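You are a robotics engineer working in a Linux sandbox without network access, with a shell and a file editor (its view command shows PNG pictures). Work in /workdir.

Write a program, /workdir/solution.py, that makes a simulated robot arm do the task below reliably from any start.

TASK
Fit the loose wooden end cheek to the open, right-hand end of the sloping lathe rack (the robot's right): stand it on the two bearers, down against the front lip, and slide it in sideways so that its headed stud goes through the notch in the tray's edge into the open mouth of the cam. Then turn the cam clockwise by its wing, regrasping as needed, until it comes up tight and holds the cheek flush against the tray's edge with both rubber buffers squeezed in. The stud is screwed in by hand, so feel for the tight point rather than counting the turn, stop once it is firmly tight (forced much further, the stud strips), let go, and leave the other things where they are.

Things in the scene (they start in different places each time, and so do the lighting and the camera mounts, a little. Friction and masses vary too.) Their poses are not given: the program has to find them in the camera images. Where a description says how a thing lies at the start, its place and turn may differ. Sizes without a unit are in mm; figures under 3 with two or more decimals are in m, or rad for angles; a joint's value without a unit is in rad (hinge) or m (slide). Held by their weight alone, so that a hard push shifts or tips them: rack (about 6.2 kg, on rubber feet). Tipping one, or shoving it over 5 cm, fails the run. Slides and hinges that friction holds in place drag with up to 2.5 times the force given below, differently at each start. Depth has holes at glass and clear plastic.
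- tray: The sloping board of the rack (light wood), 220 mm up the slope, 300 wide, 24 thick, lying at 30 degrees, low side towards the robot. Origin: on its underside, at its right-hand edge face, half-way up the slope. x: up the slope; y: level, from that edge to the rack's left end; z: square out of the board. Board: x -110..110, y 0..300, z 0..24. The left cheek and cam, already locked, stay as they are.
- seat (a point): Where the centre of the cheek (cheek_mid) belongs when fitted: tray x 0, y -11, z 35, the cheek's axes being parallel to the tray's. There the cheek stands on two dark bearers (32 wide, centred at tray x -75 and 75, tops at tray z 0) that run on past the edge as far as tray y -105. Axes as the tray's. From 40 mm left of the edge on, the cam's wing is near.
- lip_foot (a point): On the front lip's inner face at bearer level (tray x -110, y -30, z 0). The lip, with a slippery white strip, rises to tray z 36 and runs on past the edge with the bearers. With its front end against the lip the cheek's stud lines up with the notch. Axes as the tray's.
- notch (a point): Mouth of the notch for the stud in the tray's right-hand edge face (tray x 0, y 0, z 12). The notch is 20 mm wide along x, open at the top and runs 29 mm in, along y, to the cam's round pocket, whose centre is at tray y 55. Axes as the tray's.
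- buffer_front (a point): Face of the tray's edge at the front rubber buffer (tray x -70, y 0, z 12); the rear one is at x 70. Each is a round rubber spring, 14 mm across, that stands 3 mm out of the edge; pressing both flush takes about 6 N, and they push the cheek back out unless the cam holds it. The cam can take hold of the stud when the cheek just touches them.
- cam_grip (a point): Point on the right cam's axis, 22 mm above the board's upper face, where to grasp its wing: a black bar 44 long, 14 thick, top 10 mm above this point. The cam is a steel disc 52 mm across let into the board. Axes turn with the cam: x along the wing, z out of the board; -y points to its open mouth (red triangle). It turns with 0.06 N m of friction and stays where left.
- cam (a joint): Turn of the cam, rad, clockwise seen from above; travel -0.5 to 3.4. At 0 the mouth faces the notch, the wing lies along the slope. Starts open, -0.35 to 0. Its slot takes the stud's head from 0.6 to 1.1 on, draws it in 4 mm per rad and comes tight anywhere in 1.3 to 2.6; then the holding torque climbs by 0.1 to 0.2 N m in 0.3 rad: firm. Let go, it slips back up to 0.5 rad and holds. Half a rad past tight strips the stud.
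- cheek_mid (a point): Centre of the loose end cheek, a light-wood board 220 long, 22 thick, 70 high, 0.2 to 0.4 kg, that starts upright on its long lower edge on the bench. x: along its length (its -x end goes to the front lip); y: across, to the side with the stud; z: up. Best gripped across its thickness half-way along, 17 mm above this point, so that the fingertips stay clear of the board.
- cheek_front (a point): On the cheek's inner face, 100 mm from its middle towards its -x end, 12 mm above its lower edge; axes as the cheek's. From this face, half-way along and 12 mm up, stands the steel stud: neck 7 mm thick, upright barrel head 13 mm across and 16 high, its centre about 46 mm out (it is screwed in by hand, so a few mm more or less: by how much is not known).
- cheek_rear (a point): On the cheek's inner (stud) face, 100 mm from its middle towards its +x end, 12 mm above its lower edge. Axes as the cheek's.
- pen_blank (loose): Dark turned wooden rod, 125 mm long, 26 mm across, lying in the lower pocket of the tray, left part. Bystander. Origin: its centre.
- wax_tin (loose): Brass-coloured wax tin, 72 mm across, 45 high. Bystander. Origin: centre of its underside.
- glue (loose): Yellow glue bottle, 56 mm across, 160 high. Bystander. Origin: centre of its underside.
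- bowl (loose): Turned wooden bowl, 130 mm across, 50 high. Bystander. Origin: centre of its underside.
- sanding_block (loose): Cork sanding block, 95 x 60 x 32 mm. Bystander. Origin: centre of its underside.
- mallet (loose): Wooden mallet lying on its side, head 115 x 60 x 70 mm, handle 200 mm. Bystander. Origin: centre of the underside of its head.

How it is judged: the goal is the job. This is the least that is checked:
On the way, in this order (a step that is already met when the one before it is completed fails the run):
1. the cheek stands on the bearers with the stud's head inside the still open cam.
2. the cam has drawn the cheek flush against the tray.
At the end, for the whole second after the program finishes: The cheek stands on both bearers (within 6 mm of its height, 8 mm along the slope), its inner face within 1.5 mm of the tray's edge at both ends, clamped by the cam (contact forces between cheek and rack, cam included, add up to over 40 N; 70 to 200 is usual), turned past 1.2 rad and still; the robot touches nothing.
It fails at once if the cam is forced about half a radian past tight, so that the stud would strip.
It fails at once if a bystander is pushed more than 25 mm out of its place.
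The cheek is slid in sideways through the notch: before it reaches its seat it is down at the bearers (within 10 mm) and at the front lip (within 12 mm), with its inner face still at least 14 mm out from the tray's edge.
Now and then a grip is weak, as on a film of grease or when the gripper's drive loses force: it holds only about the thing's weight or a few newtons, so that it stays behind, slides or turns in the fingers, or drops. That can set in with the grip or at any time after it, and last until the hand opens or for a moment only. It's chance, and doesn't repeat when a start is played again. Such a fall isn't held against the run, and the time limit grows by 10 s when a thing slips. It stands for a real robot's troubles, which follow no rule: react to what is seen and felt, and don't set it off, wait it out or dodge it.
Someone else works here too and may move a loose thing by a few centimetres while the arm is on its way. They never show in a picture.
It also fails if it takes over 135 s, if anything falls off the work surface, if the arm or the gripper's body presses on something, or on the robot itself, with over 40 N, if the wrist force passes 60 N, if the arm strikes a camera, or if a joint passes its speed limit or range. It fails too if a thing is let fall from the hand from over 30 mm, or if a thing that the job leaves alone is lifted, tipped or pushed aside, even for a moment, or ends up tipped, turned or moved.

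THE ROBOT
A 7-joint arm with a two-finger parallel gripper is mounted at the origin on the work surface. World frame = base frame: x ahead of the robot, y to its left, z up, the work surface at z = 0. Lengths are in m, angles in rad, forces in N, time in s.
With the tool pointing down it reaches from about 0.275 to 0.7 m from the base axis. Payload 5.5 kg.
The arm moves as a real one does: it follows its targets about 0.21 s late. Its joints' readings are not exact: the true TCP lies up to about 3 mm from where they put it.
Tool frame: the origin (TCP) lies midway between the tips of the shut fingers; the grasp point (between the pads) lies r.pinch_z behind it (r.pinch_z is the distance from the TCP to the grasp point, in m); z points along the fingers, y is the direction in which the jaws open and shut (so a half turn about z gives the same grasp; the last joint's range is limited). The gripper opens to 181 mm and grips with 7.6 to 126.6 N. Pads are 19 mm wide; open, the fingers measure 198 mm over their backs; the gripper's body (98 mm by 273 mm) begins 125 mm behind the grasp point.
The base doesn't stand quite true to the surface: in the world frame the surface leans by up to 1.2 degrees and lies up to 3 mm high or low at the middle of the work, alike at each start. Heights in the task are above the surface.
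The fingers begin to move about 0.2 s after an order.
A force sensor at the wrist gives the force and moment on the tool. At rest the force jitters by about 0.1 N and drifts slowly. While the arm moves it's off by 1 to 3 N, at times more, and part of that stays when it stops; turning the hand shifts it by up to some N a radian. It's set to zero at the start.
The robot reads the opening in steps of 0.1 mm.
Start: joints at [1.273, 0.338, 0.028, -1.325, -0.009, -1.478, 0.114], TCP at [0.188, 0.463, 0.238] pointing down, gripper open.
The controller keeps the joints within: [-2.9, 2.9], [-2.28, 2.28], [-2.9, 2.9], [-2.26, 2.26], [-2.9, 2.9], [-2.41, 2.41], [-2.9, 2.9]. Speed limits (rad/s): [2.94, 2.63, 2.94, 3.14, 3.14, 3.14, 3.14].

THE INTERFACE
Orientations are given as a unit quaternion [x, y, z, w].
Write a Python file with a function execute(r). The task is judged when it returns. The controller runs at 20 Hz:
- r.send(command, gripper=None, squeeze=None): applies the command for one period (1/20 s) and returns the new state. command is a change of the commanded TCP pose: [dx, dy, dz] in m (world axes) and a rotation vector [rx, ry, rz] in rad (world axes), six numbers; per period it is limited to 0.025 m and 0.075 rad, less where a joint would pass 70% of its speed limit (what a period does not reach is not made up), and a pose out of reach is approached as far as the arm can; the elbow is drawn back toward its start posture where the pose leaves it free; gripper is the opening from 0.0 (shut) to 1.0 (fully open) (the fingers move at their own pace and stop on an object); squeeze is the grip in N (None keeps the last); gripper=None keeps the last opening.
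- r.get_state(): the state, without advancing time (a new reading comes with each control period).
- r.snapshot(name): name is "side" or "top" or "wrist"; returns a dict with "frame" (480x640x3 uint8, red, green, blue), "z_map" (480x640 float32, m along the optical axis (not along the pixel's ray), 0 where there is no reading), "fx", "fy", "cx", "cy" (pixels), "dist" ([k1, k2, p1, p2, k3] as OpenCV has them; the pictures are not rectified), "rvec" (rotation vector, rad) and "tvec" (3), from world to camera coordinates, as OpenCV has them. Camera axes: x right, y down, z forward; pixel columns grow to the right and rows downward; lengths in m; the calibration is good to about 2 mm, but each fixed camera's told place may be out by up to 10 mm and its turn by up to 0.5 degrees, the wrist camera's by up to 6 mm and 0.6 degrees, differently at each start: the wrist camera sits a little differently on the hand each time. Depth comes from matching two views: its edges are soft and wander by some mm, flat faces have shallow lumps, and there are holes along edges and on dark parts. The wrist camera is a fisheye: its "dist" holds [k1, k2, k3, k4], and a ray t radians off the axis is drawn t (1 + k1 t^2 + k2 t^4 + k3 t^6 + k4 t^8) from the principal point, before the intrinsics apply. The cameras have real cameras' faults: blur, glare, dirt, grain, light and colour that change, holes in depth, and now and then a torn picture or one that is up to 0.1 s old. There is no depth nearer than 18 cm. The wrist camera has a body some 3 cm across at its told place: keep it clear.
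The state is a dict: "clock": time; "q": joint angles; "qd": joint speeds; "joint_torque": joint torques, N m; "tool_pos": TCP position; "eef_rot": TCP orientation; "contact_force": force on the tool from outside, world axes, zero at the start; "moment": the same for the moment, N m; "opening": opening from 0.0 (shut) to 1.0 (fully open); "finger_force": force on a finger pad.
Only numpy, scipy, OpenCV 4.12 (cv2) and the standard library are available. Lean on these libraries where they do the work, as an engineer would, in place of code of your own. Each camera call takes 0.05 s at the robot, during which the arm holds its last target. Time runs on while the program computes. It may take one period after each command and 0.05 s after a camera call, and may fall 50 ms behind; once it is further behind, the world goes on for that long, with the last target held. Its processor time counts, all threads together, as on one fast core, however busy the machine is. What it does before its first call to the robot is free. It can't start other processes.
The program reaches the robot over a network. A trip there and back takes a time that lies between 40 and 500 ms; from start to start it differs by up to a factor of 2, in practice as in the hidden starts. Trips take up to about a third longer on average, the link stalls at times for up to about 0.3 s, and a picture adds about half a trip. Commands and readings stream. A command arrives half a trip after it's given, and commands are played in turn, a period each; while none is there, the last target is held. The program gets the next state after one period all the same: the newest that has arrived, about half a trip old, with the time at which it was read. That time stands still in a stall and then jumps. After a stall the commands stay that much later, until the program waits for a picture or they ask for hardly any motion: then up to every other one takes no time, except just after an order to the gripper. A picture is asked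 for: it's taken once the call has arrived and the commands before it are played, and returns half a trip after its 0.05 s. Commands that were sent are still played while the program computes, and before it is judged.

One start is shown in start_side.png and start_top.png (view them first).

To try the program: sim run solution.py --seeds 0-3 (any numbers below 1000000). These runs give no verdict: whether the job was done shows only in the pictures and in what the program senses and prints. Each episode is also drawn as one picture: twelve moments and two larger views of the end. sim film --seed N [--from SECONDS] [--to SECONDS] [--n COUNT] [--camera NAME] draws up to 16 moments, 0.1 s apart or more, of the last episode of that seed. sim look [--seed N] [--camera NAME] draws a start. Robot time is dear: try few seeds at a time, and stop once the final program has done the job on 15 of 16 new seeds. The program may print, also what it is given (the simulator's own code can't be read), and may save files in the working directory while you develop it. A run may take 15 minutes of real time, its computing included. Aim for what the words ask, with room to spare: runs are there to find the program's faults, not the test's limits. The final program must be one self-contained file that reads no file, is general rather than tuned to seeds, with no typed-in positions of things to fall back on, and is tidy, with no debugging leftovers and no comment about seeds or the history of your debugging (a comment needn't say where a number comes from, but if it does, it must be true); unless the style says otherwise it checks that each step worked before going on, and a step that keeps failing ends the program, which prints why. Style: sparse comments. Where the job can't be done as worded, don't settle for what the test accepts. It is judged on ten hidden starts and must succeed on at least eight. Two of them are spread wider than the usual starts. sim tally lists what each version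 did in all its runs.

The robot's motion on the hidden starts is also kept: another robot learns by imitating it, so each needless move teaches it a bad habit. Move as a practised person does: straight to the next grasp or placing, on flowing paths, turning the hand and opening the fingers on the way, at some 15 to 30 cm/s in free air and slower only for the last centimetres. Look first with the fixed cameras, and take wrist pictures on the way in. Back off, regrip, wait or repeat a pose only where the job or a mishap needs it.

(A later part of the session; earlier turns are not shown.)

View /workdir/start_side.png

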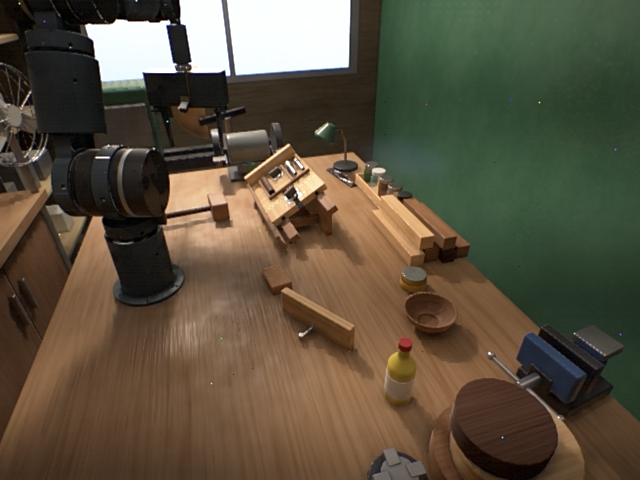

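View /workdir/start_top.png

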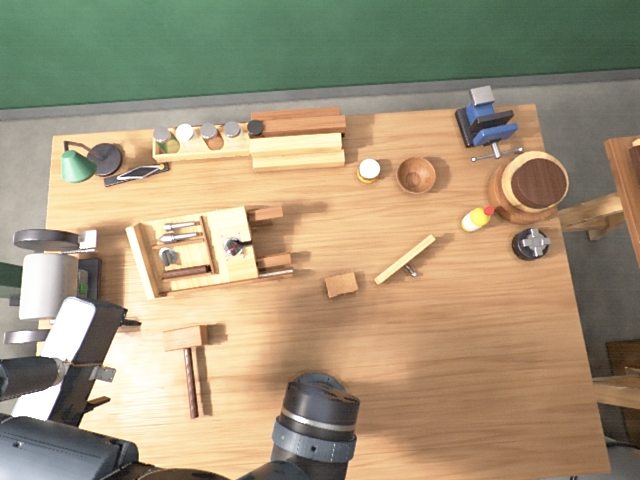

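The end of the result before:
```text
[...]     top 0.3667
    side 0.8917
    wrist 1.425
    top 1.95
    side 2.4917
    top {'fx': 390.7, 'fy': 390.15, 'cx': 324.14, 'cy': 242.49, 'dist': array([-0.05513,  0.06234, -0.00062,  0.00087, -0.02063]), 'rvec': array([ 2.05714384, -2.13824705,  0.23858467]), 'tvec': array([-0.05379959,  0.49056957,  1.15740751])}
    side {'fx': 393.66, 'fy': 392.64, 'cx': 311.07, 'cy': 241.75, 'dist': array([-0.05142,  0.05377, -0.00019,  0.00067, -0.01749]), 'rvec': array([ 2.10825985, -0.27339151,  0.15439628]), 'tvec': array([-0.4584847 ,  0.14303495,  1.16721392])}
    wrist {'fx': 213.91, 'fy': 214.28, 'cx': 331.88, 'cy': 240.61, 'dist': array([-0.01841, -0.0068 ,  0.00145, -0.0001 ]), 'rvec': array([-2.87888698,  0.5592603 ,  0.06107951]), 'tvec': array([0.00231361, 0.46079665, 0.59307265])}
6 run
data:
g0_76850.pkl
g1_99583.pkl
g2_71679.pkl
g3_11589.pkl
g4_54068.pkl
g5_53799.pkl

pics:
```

```bash
cd /workdir; cat > dev/v.py <<'E'
import pickle,glob,cv2,numpy as np
from scipy.spatial.transform import Rotation as Rot
fs=sorted(glob.glob('data/g*.pkl'))
D=[pickle.load(open(f,'rb')) for f in fs]
for n in ['top','side','wrist']:
    ims=[d[n][0]['frame'][:,:,::-1] for d in D]
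    cv2.imwrite(f'pics/all_{n}.png',np.vstack([np.hstack(ims[:3]),np.hstack(ims[3:6])]))
for d in D:
  for n in ['top','side','wrist']:
    s=d[n][0];R=cv2.Rodrigues(s['rvec'])[0];print(n,-R.T@s['tvec'])
s=D[0]['wrist'][0];R=cv2.Rodrigues(s['rvec'])[0];c=-R.T@s['tvec'];st=D[0]['state'];T=Rot.from_quat(st['eef_rot']).as_matrix()
print(T,T.T@(c-st['tool_pos']),T.T@R.T)
E
python3 dev/v.py
```

View /workdir/pics/all_top.png

View /workdir/pics/all_side.png

View /workdir/pics/all_wrist.png

```text
top [ 0.23520495 -0.08320731  1.24544548]
side [ 0.22072311 -0.98754276  0.71189828]
wrist [0.21380351 0.53425189 0.48263161]
top [ 0.20727073 -0.07972338  1.21296067]
side [ 0.20592921 -0.99156114  0.72209114]
wrist [0.21381197 0.53425122 0.48263206]
top [ 0.21128792 -0.07144319  1.22865488]
side [ 0.20331493 -1.0019194   0.71684648]
wrist [0.21380034 0.53425345 0.48263228]
top [ 0.20603327 -0.04911385  1.20743189]
side [ 0.21996073 -1.00487624  0.71338993]
wrist [0.21380397 0.5342517  0.48263154]
top [ 0.22319747 -0.07901902  1.22953906]
side [ 0.19634339 -0.99475835  0.71130458]
wrist [0.21380286 0.53425149 0.48263125]
top [ 0.2114662  -0.07157496  1.23826658]
side [ 0.2073866  -1.0058512   0.73369593]
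wrist [0.21380978 0.53425211 0.48263251]
[[ 3.75343591e-01  9.26885648e-01 -4.28535501e-04]
 [ 9.26885198e-01 -3.75343832e-01 -9.15486069e-04]
 [-1.00939906e-03 -5.35813835e-05 -9.99999489e-01]] [ 0.07547549 -0.00233715 -0.24466109] [[ 9.15114140e-04 -9.77748417e-01 -2.09778920e-01]
 [ 9.99999122e-01  1.09574475e-03 -7.44828671e-04]
 [ 9.58119203e-04 -2.09778054e-01  9.77748562e-01]]
```

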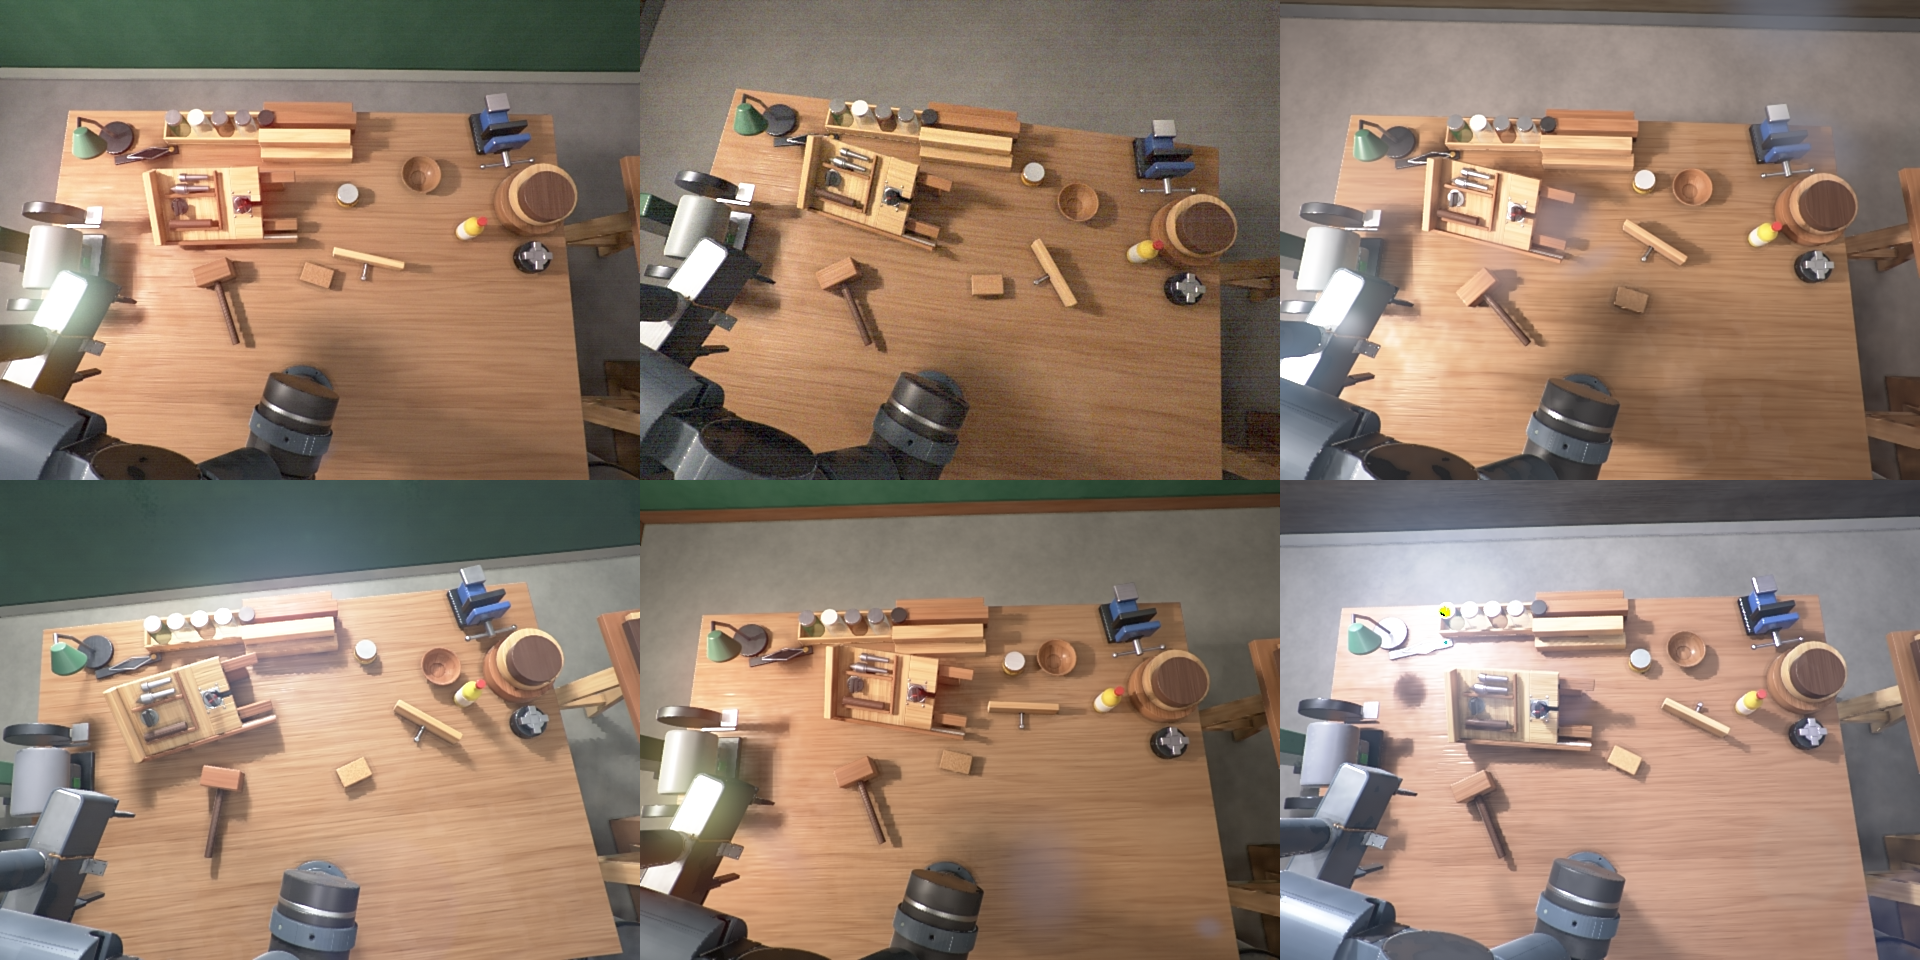

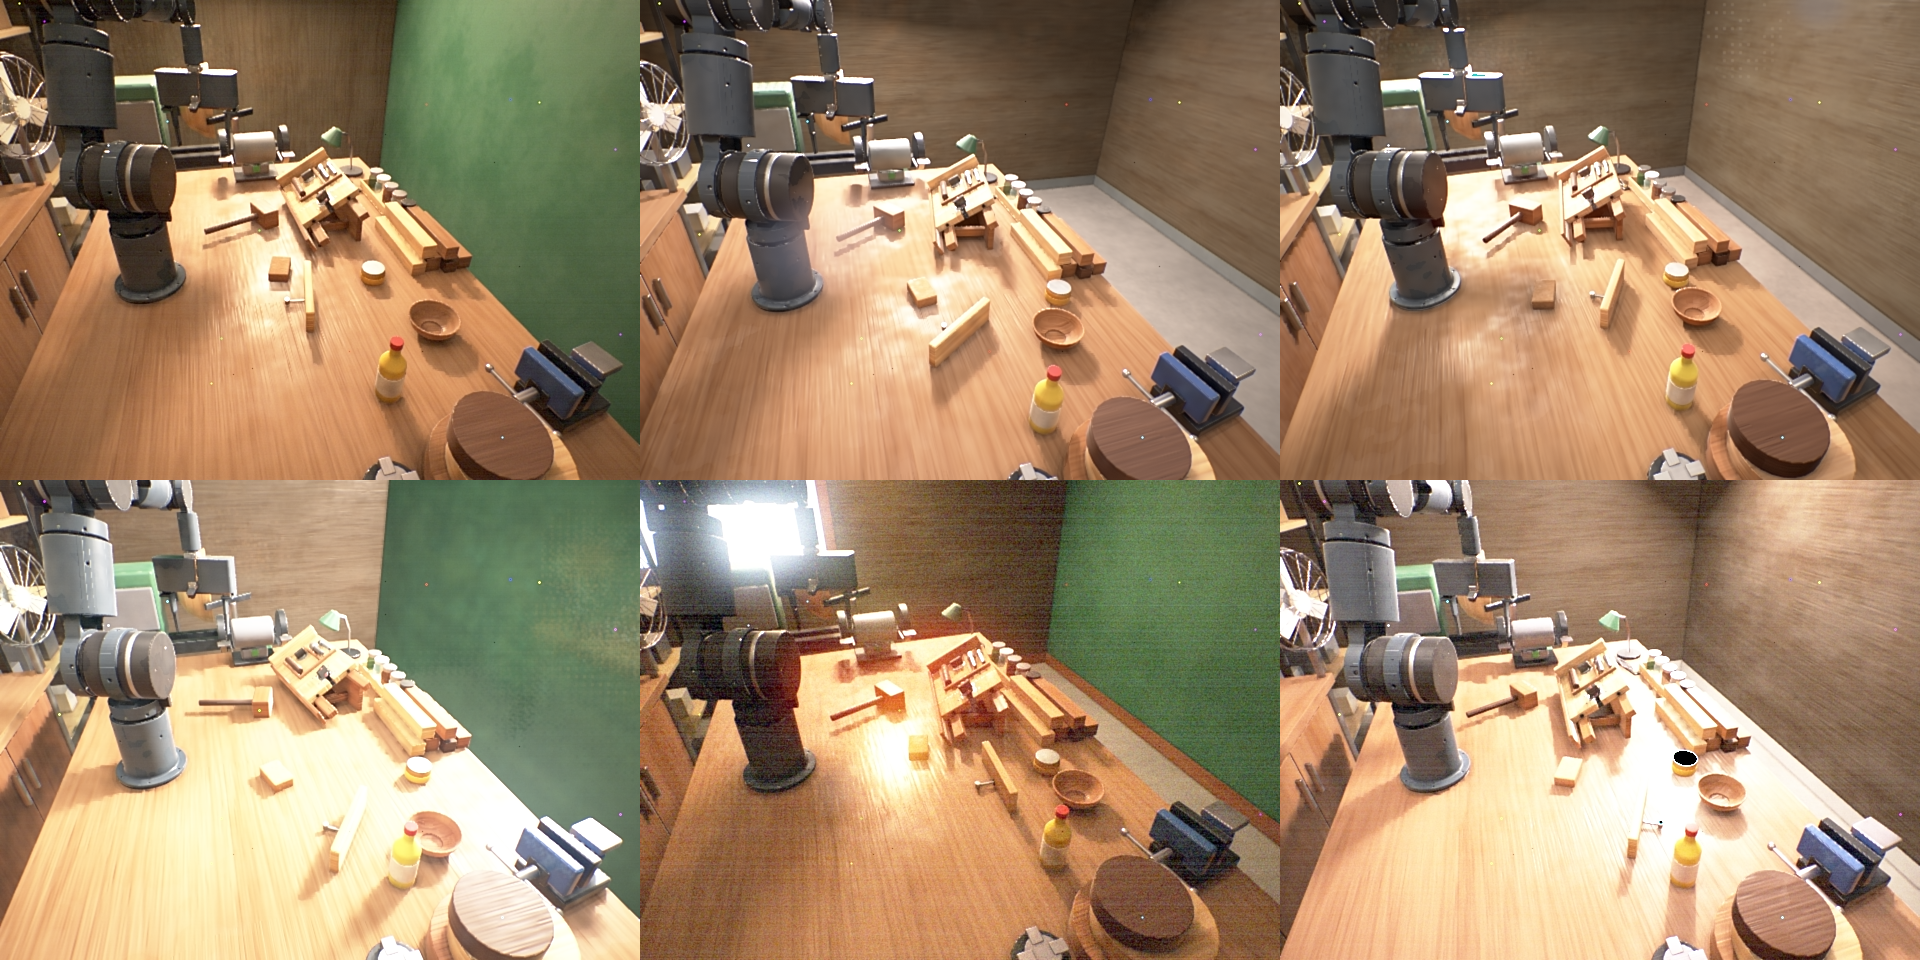

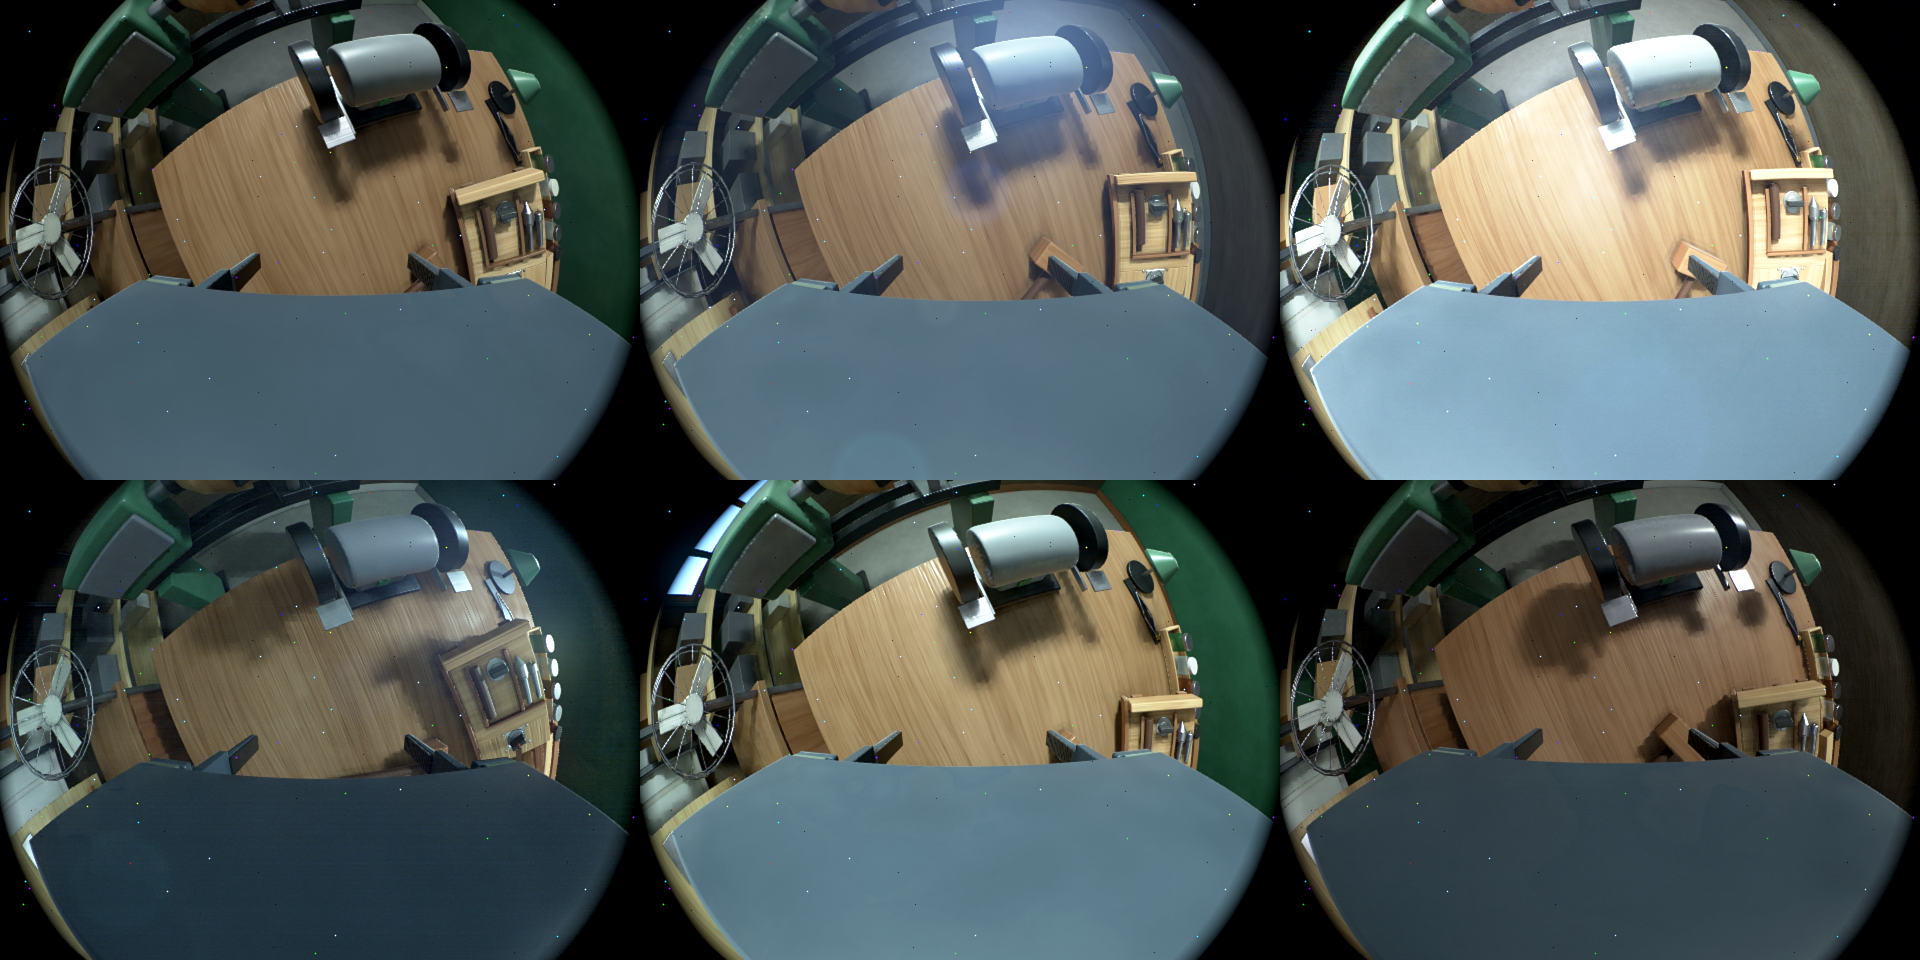

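```bash
cd /workdir; cat > dev/u.py <<'E'
import pickle,glob,cv2,numpy as np
from scipy.spatial.transform import Rotation as Rot
def rays(s):
    K=np.array([[s['fx'],0,s['cx']],[0,s['fy'],s['cy']],[0,0,1]])
    uv=np.stack(np.meshgrid(np.arange(640.),np.arange(480.)),-1).reshape(-1,1,2)
    if len(s['dist'])==4: xy=cv2.fisheye.undistortPoints(uv,K,np.array(s['dist']))
    else: xy=cv2.undistortPoints(uv,K,np.array(s['dist']))
    return np.concatenate([xy.reshape(480,640,2),np.ones((480,640,1))],-1)
def cloud(s):
    R=cv2.Rodrigues(s['rvec'])[0]
    P=(rays(s)*s['z_map'][...,None]-s['tvec'])@R
    P[s['z_map']<=0]=np.nan
    return P
def hcol(z,lo,hi):
    v=np.nan_to_num((z-lo)/(hi-lo),nan=0)
    im=cv2.applyColorMap((np.clip(v,0,1)*255).astype(np.uint8),cv2.COLORMAP_TURBO);im[np.isnan(z)]=0
    return im
E
cat > dev/v.py <<'E'
from u import *
fs=sorted(glob.glob('data/g*.pkl'))
D=[pickle.load(open(f,'rb')) for f in fs]
ims=[]
for d in D:
    P=cloud(d['top'][0]); ims.append(cv2.resize(hcol(P[120:330,100:500,2],-.02,.22),None,fx=2,fy=2,interpolation=0))
    for n in ['top','side']:
        P=cloud(d[n][0]).reshape(-1,3);m=(P[:,0]>.15)&(P[:,0]<.7)&(abs(P[:,1])<.5)&(abs(P[:,2])<.04);Q=P[m]
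        A=np.c_[Q[:,:2]-[.45,0],np.ones(len(Q))];w=np.ones(len(Q),bool)
        for t in [.02,.01,.006,.006]:
            c=np.linalg.lstsq(A[w],Q[w,2],rcond=None)[0];e=Q[:,2]-A@c;w=abs(e)<t
        print(n,c.round(4),e[w].std().round(4))
cv2.imwrite('pics/h.png',np.vstack([np.hstack(ims[i:i+2]) for i in (0,2,4)]))
ims=[]
for d in D[:2]:
    ims.append(np.hstack([hcol(cloud(d[n][0])[...,2],-.02,.22) for n in ['side','wrist']]))
cv2.imwrite('pics/h2.png',np.vstack(ims))
E
python3 dev/v.py
```

View /workdir/pics/h.png

View /workdir/pics/h2.png

```text
top [ 0.0123  0.0002 -0.001 ] 0.0028
side [ 0.0178  0.0007 -0.0067] 0.0022
top [0.0176 0.0091 0.009 ] 0.0027
side [0.0227 0.0103 0.0032] 0.0023
top [0.0105 0.0067 0.0003] 0.0028
side [ 0.0092  0.0108 -0.0106] 0.0024
top [ 0.0147  0.014  -0.0045] 0.0027
side [ 0.013   0.0067 -0.0055] 0.0023
top [ 0.0153  0.0091 -0.0067] 0.0028
side [ 0.0126  0.0104 -0.0024] 0.0024
top [ 0.0162  0.0077 -0.006 ] 0.0028
side [0.0182 0.0104 0.003 ] 0.0023
```

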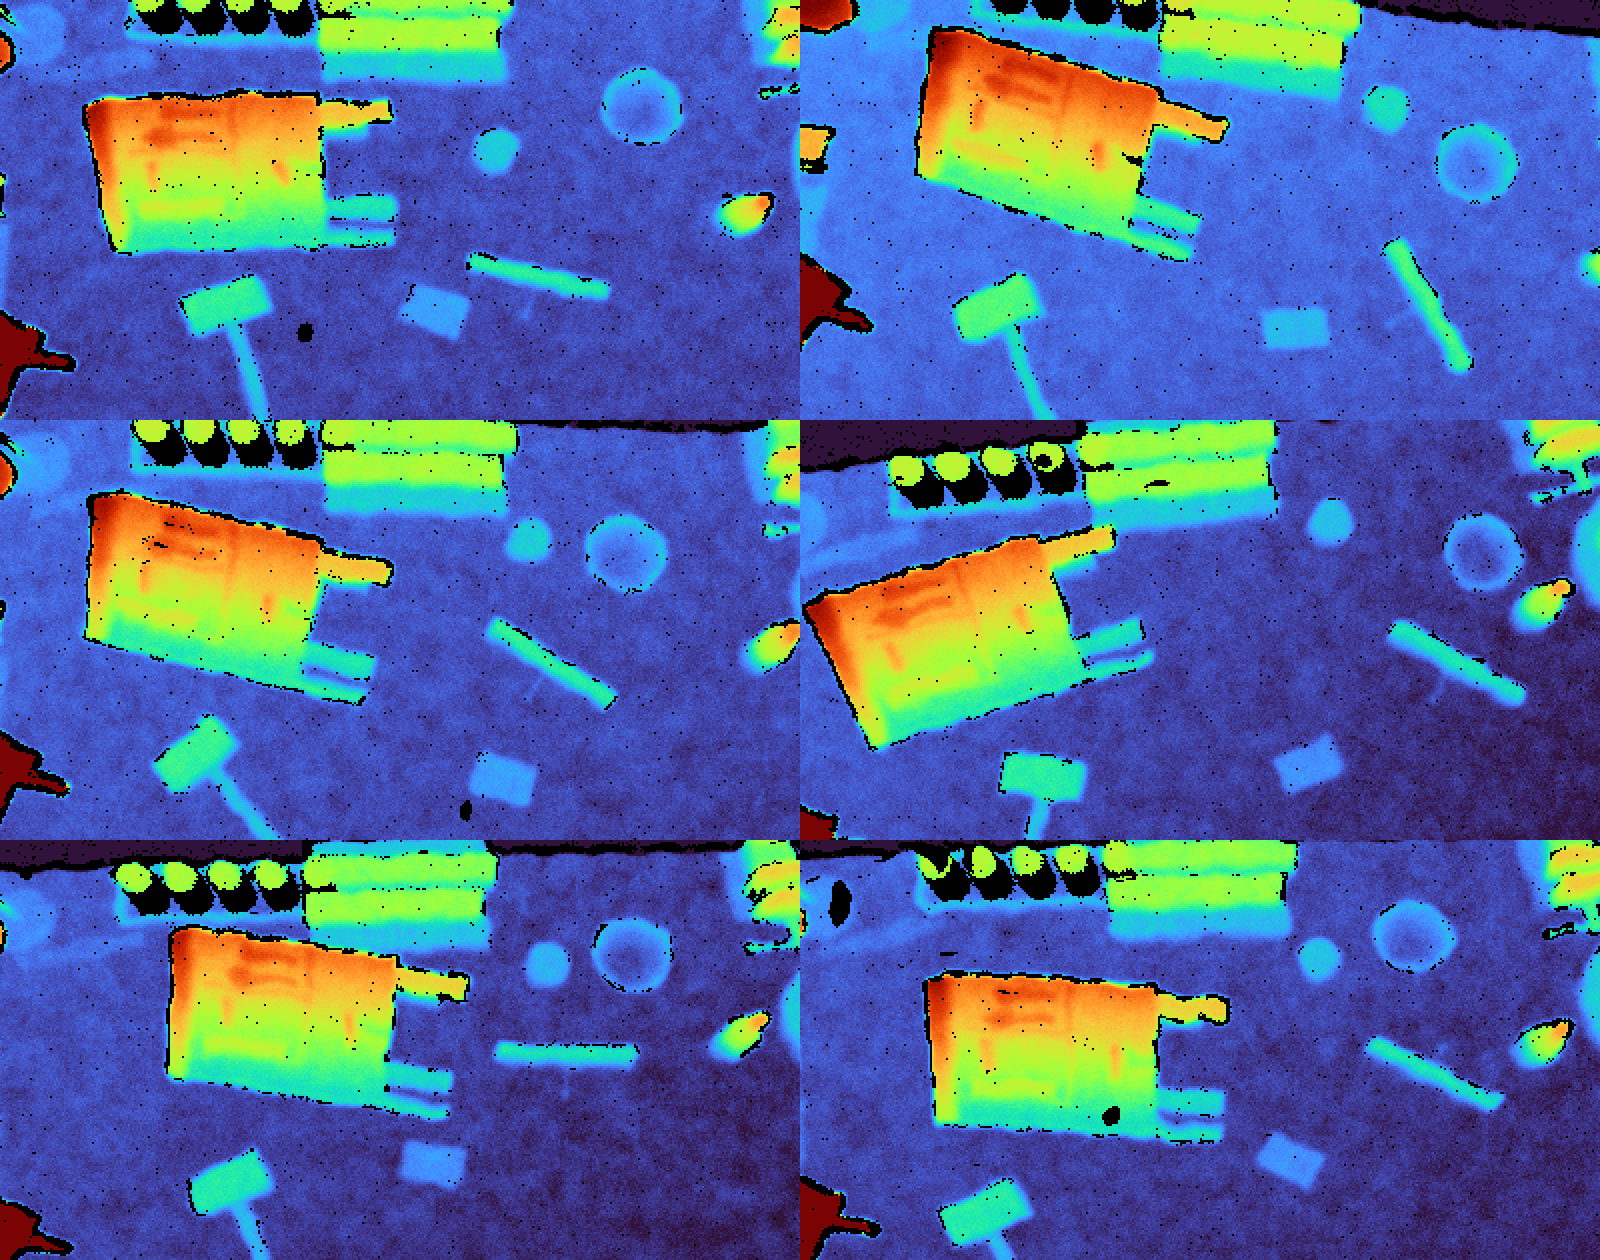

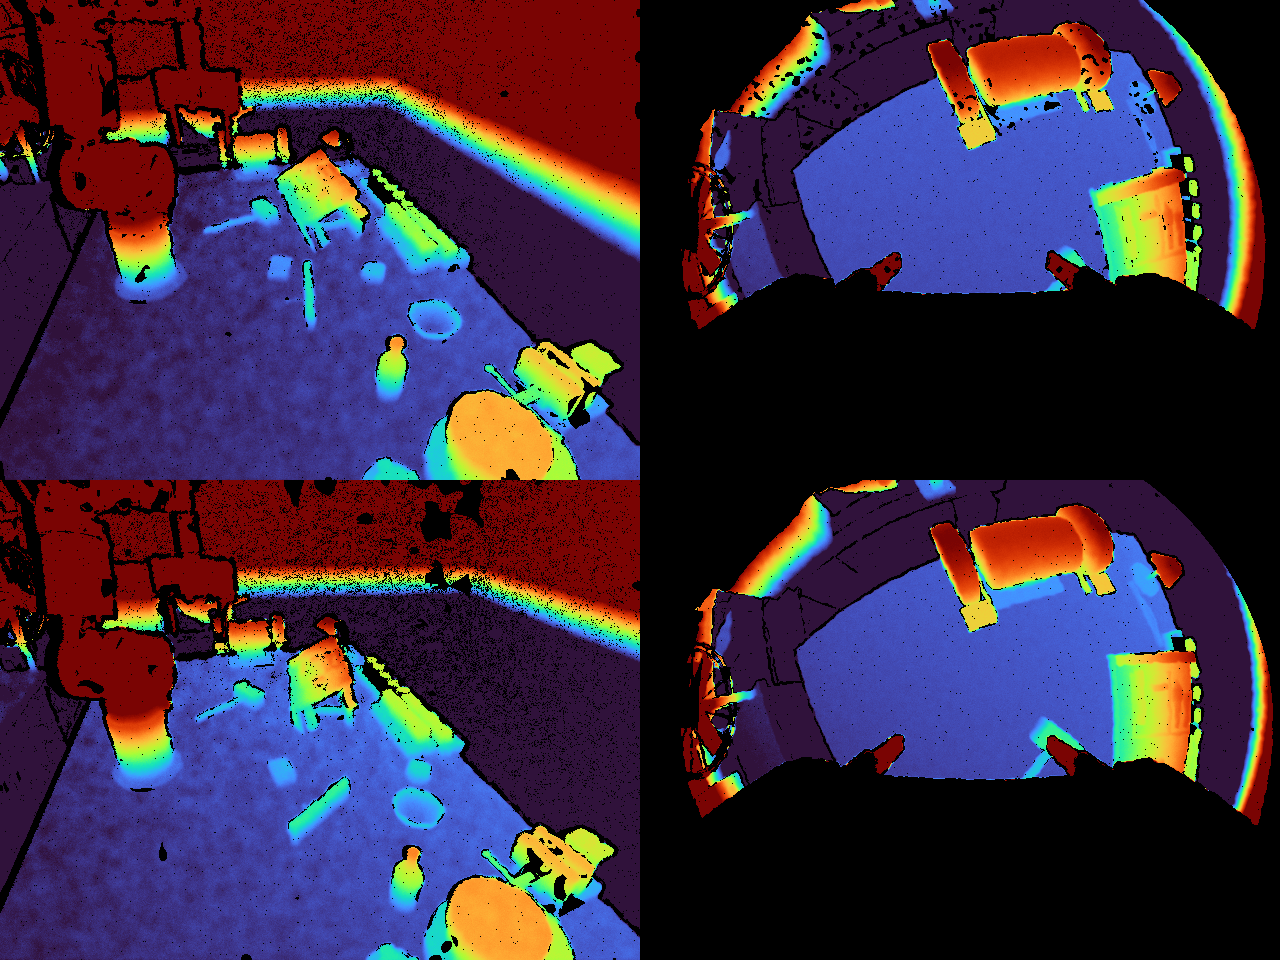

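```bash
cd /workdir; time sim look --seed 10 --camera top; for s in 11 12 13 14 15 16 17 18 19 20 21 22 23 24 25; do sim look --seed $s --camera top >/dev/null; done; ls pics
```

```text
picture: /workdir/pics/look_1.png
all_side.png
all_top.png
all_wrist.png
h.png
h2.png
look_1.png
look_10.png
look_11.png
look_12.png
look_13.png
look_14.png
look_15.png
look_16.png
look_2.png
look_3.png
look_4.png
look_5.png
look_6.png
look_7.png
look_8.png
look_9.png

real	0m4.161s
user	0m0.040s
sys	0m0.004s
```

```bash
cd /workdir; python3 -c "
import cv2,numpy as np
ims=[cv2.imread(f'pics/look_{i}.png') for i in range(1,17)];print(ims[0].shape)
ims=[i[90:360,80:560] for i in ims]
cv2.imwrite('pics/looks.png',np.vstack([np.hstack(ims[i:i+4]) for i in range(0,16,4)]))"; rm pics/look_*.png
```

View /workdir/pics/looks.png

```text
(480, 640, 3)
```

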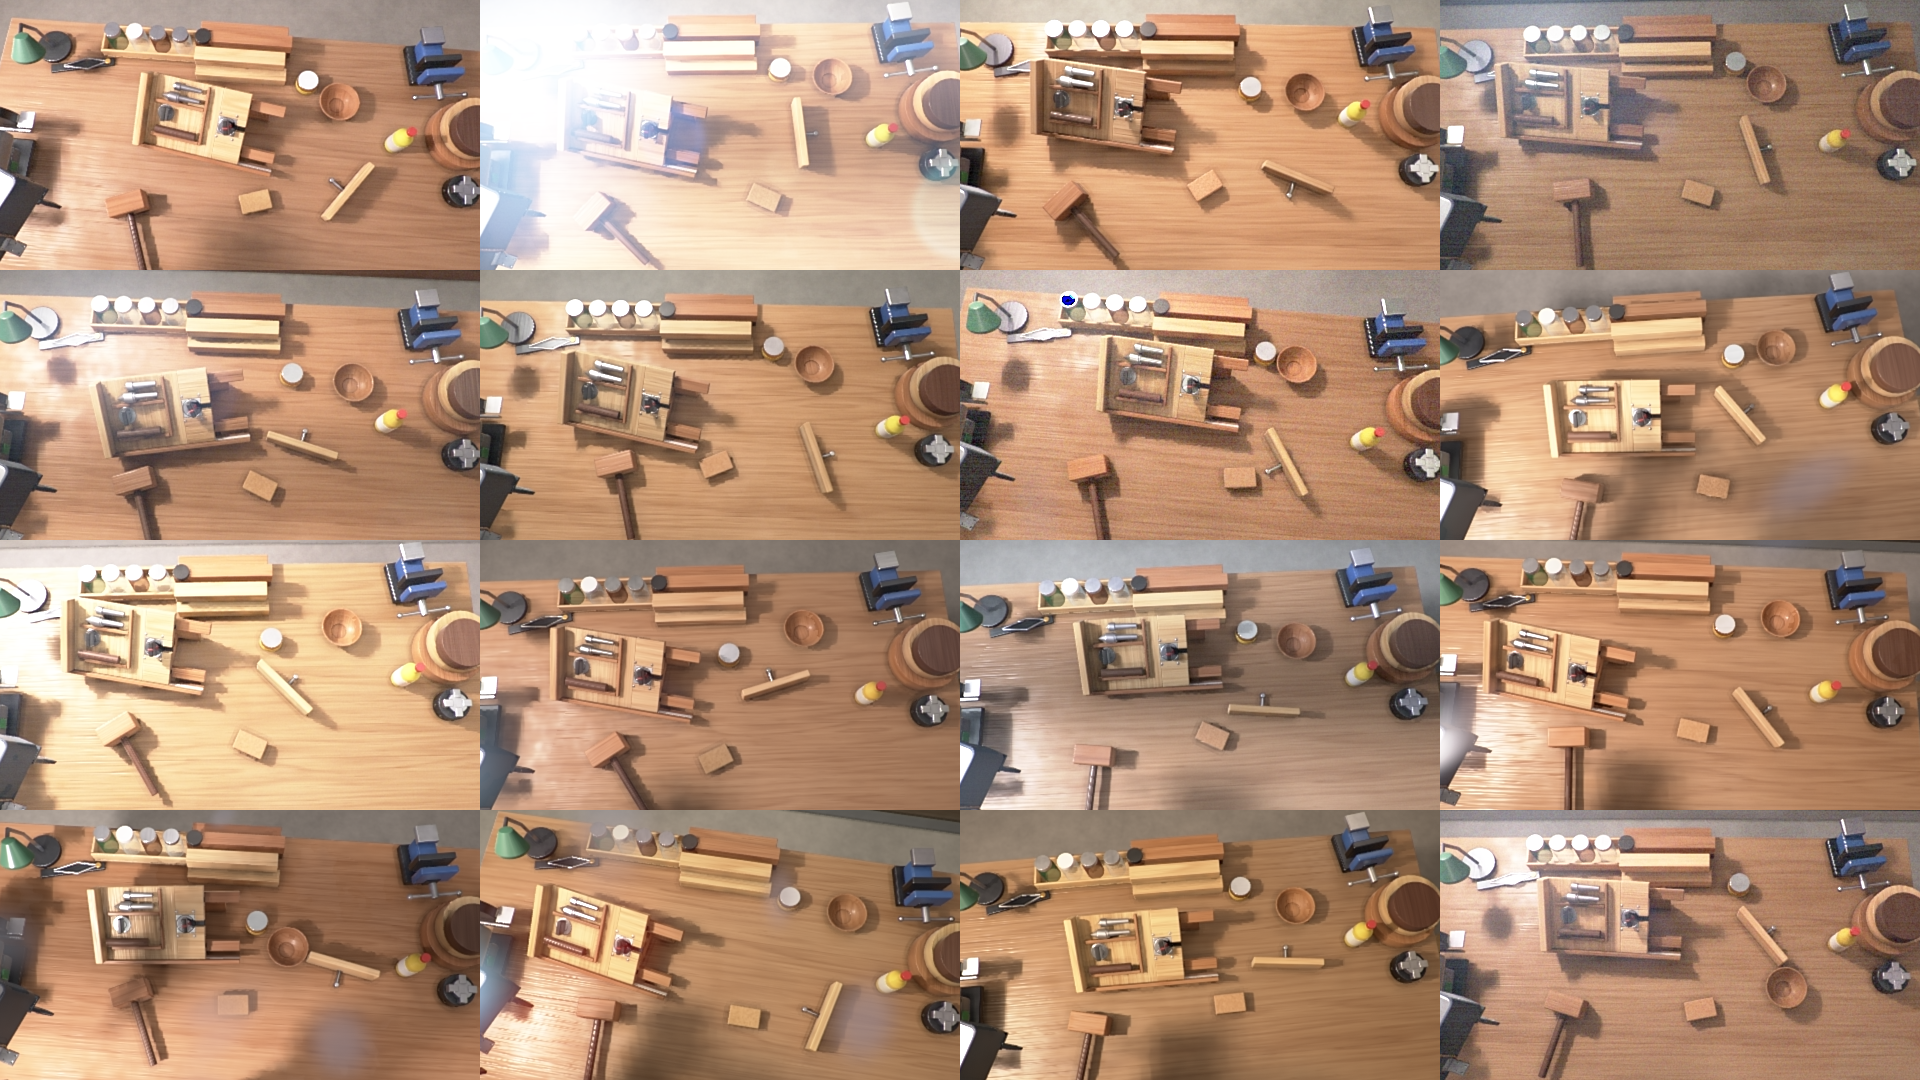

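```bash
cd /workdir; cat > dev/v.py <<'E'
from u import *
from scipy.optimize import least_squares
fs=sorted(glob.glob('data/g*.pkl'))
D=[pickle.load(open(f,'rb')) for f in fs]
ims=[]
for d in D:
    s=d['top'][0]
    P=cloud(s).reshape(-1,3);m=(P[:,0]>.15)&(P[:,0]<.7)&(abs(P[:,1])<.5)&(abs(P[:,2])<.04);Q=P[m]
    A=np.c_[Q[:,:2],np.ones(len(Q))];w=np.ones(len(Q),bool)
    for t in [.02,.01,.006,.006]:
        c=np.linalg.lstsq(A[w],Q[w,2],rcond=None)[0];e=Q[:,2]-A@c;w=abs(e)<t
    n=np.array([-c[0],-c[1],1]);n/=np.linalg.norm(n)
    R=Rot.align_vectors([[0,0,1]],[n])[0].as_matrix()
    P=(P-[0,0,c[2]])@R.T
    m=(P[:,0]>.35)&(P[:,0]<.7)&(P[:,1]>-.05)&(P[:,1]<.4)&(P[:,2]>.095)&(P[:,2]<.22);Q=P[m]
    best=(0,)
    for yaw in np.arange(-.5,.5,.02):
        T=Rot.from_euler('ZY',[yaw,-np.pi/6]).as_matrix();z=Q@T[:,2];h,b=np.histogram(z,np.arange(-.4,0,.001));h=np.convolve(h,np.ones(5),'same')
        if h.max()>best[0]:best=(h.max(),yaw,b[h.argmax()]+.0005,T)
    T=best[3];L=P@T-[0,0,best[2]-.024]
    k=m&(abs(L[:,2]-.024)<.004)
    x1=np.percentile(L[k,0],99.5);y0=np.percentile(L[k,1],1.5)
    o=T@np.array([x1-.108,y0-.003,best[2]-.024]);print(best[1],o)
    gx,gy=np.meshgrid(np.arange(.15,-.15,-.001),np.arange(.36,-.14,-.001),indexing='ij')
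    G=(np.stack([gx,gy,gx*0+.024],-1)@T.T+o)@R+[0,0,c[2]]
    K=np.array([[s['fx'],0,s['cx']],[0,s['fy'],s['cy']],[0,0,1]])
    uv=cv2.projectPoints(G.reshape(-1,3),s['rvec'],s['tvec'],K,s['dist'])[0].reshape(*gx.shape,2).astype('f4')
    zz=((P-o)@T)[:,2].reshape(480,640).astype('f4')
    ims.append(np.vstack([cv2.remap(s['frame'][...,::-1],uv,None,cv2.INTER_CUBIC),hcol(cv2.remap(zz,uv,None,0),-.02,.08)]))
cv2.imwrite('pics/h.png',np.vstack([np.hstack(ims[i:i+3]) for i in (0,3)]))
E
python3 dev/v.py
```

View /workdir/pics/h.png

```text
0.04000000000000048 [0.59001874 0.13119984 0.09572085]
-0.17999999999999972 [0.58781051 0.14243896 0.09342271]
-0.19999999999999973 [0.57192382 0.14865819 0.09583414]
0.1800000000000006 [0.60780532 0.20824214 0.09368486]
-0.17999999999999972 [0.59383155 0.02190707 0.0919808 ]
-0.09999999999999964 [0.53494011 0.07084787 0.09479783]
```

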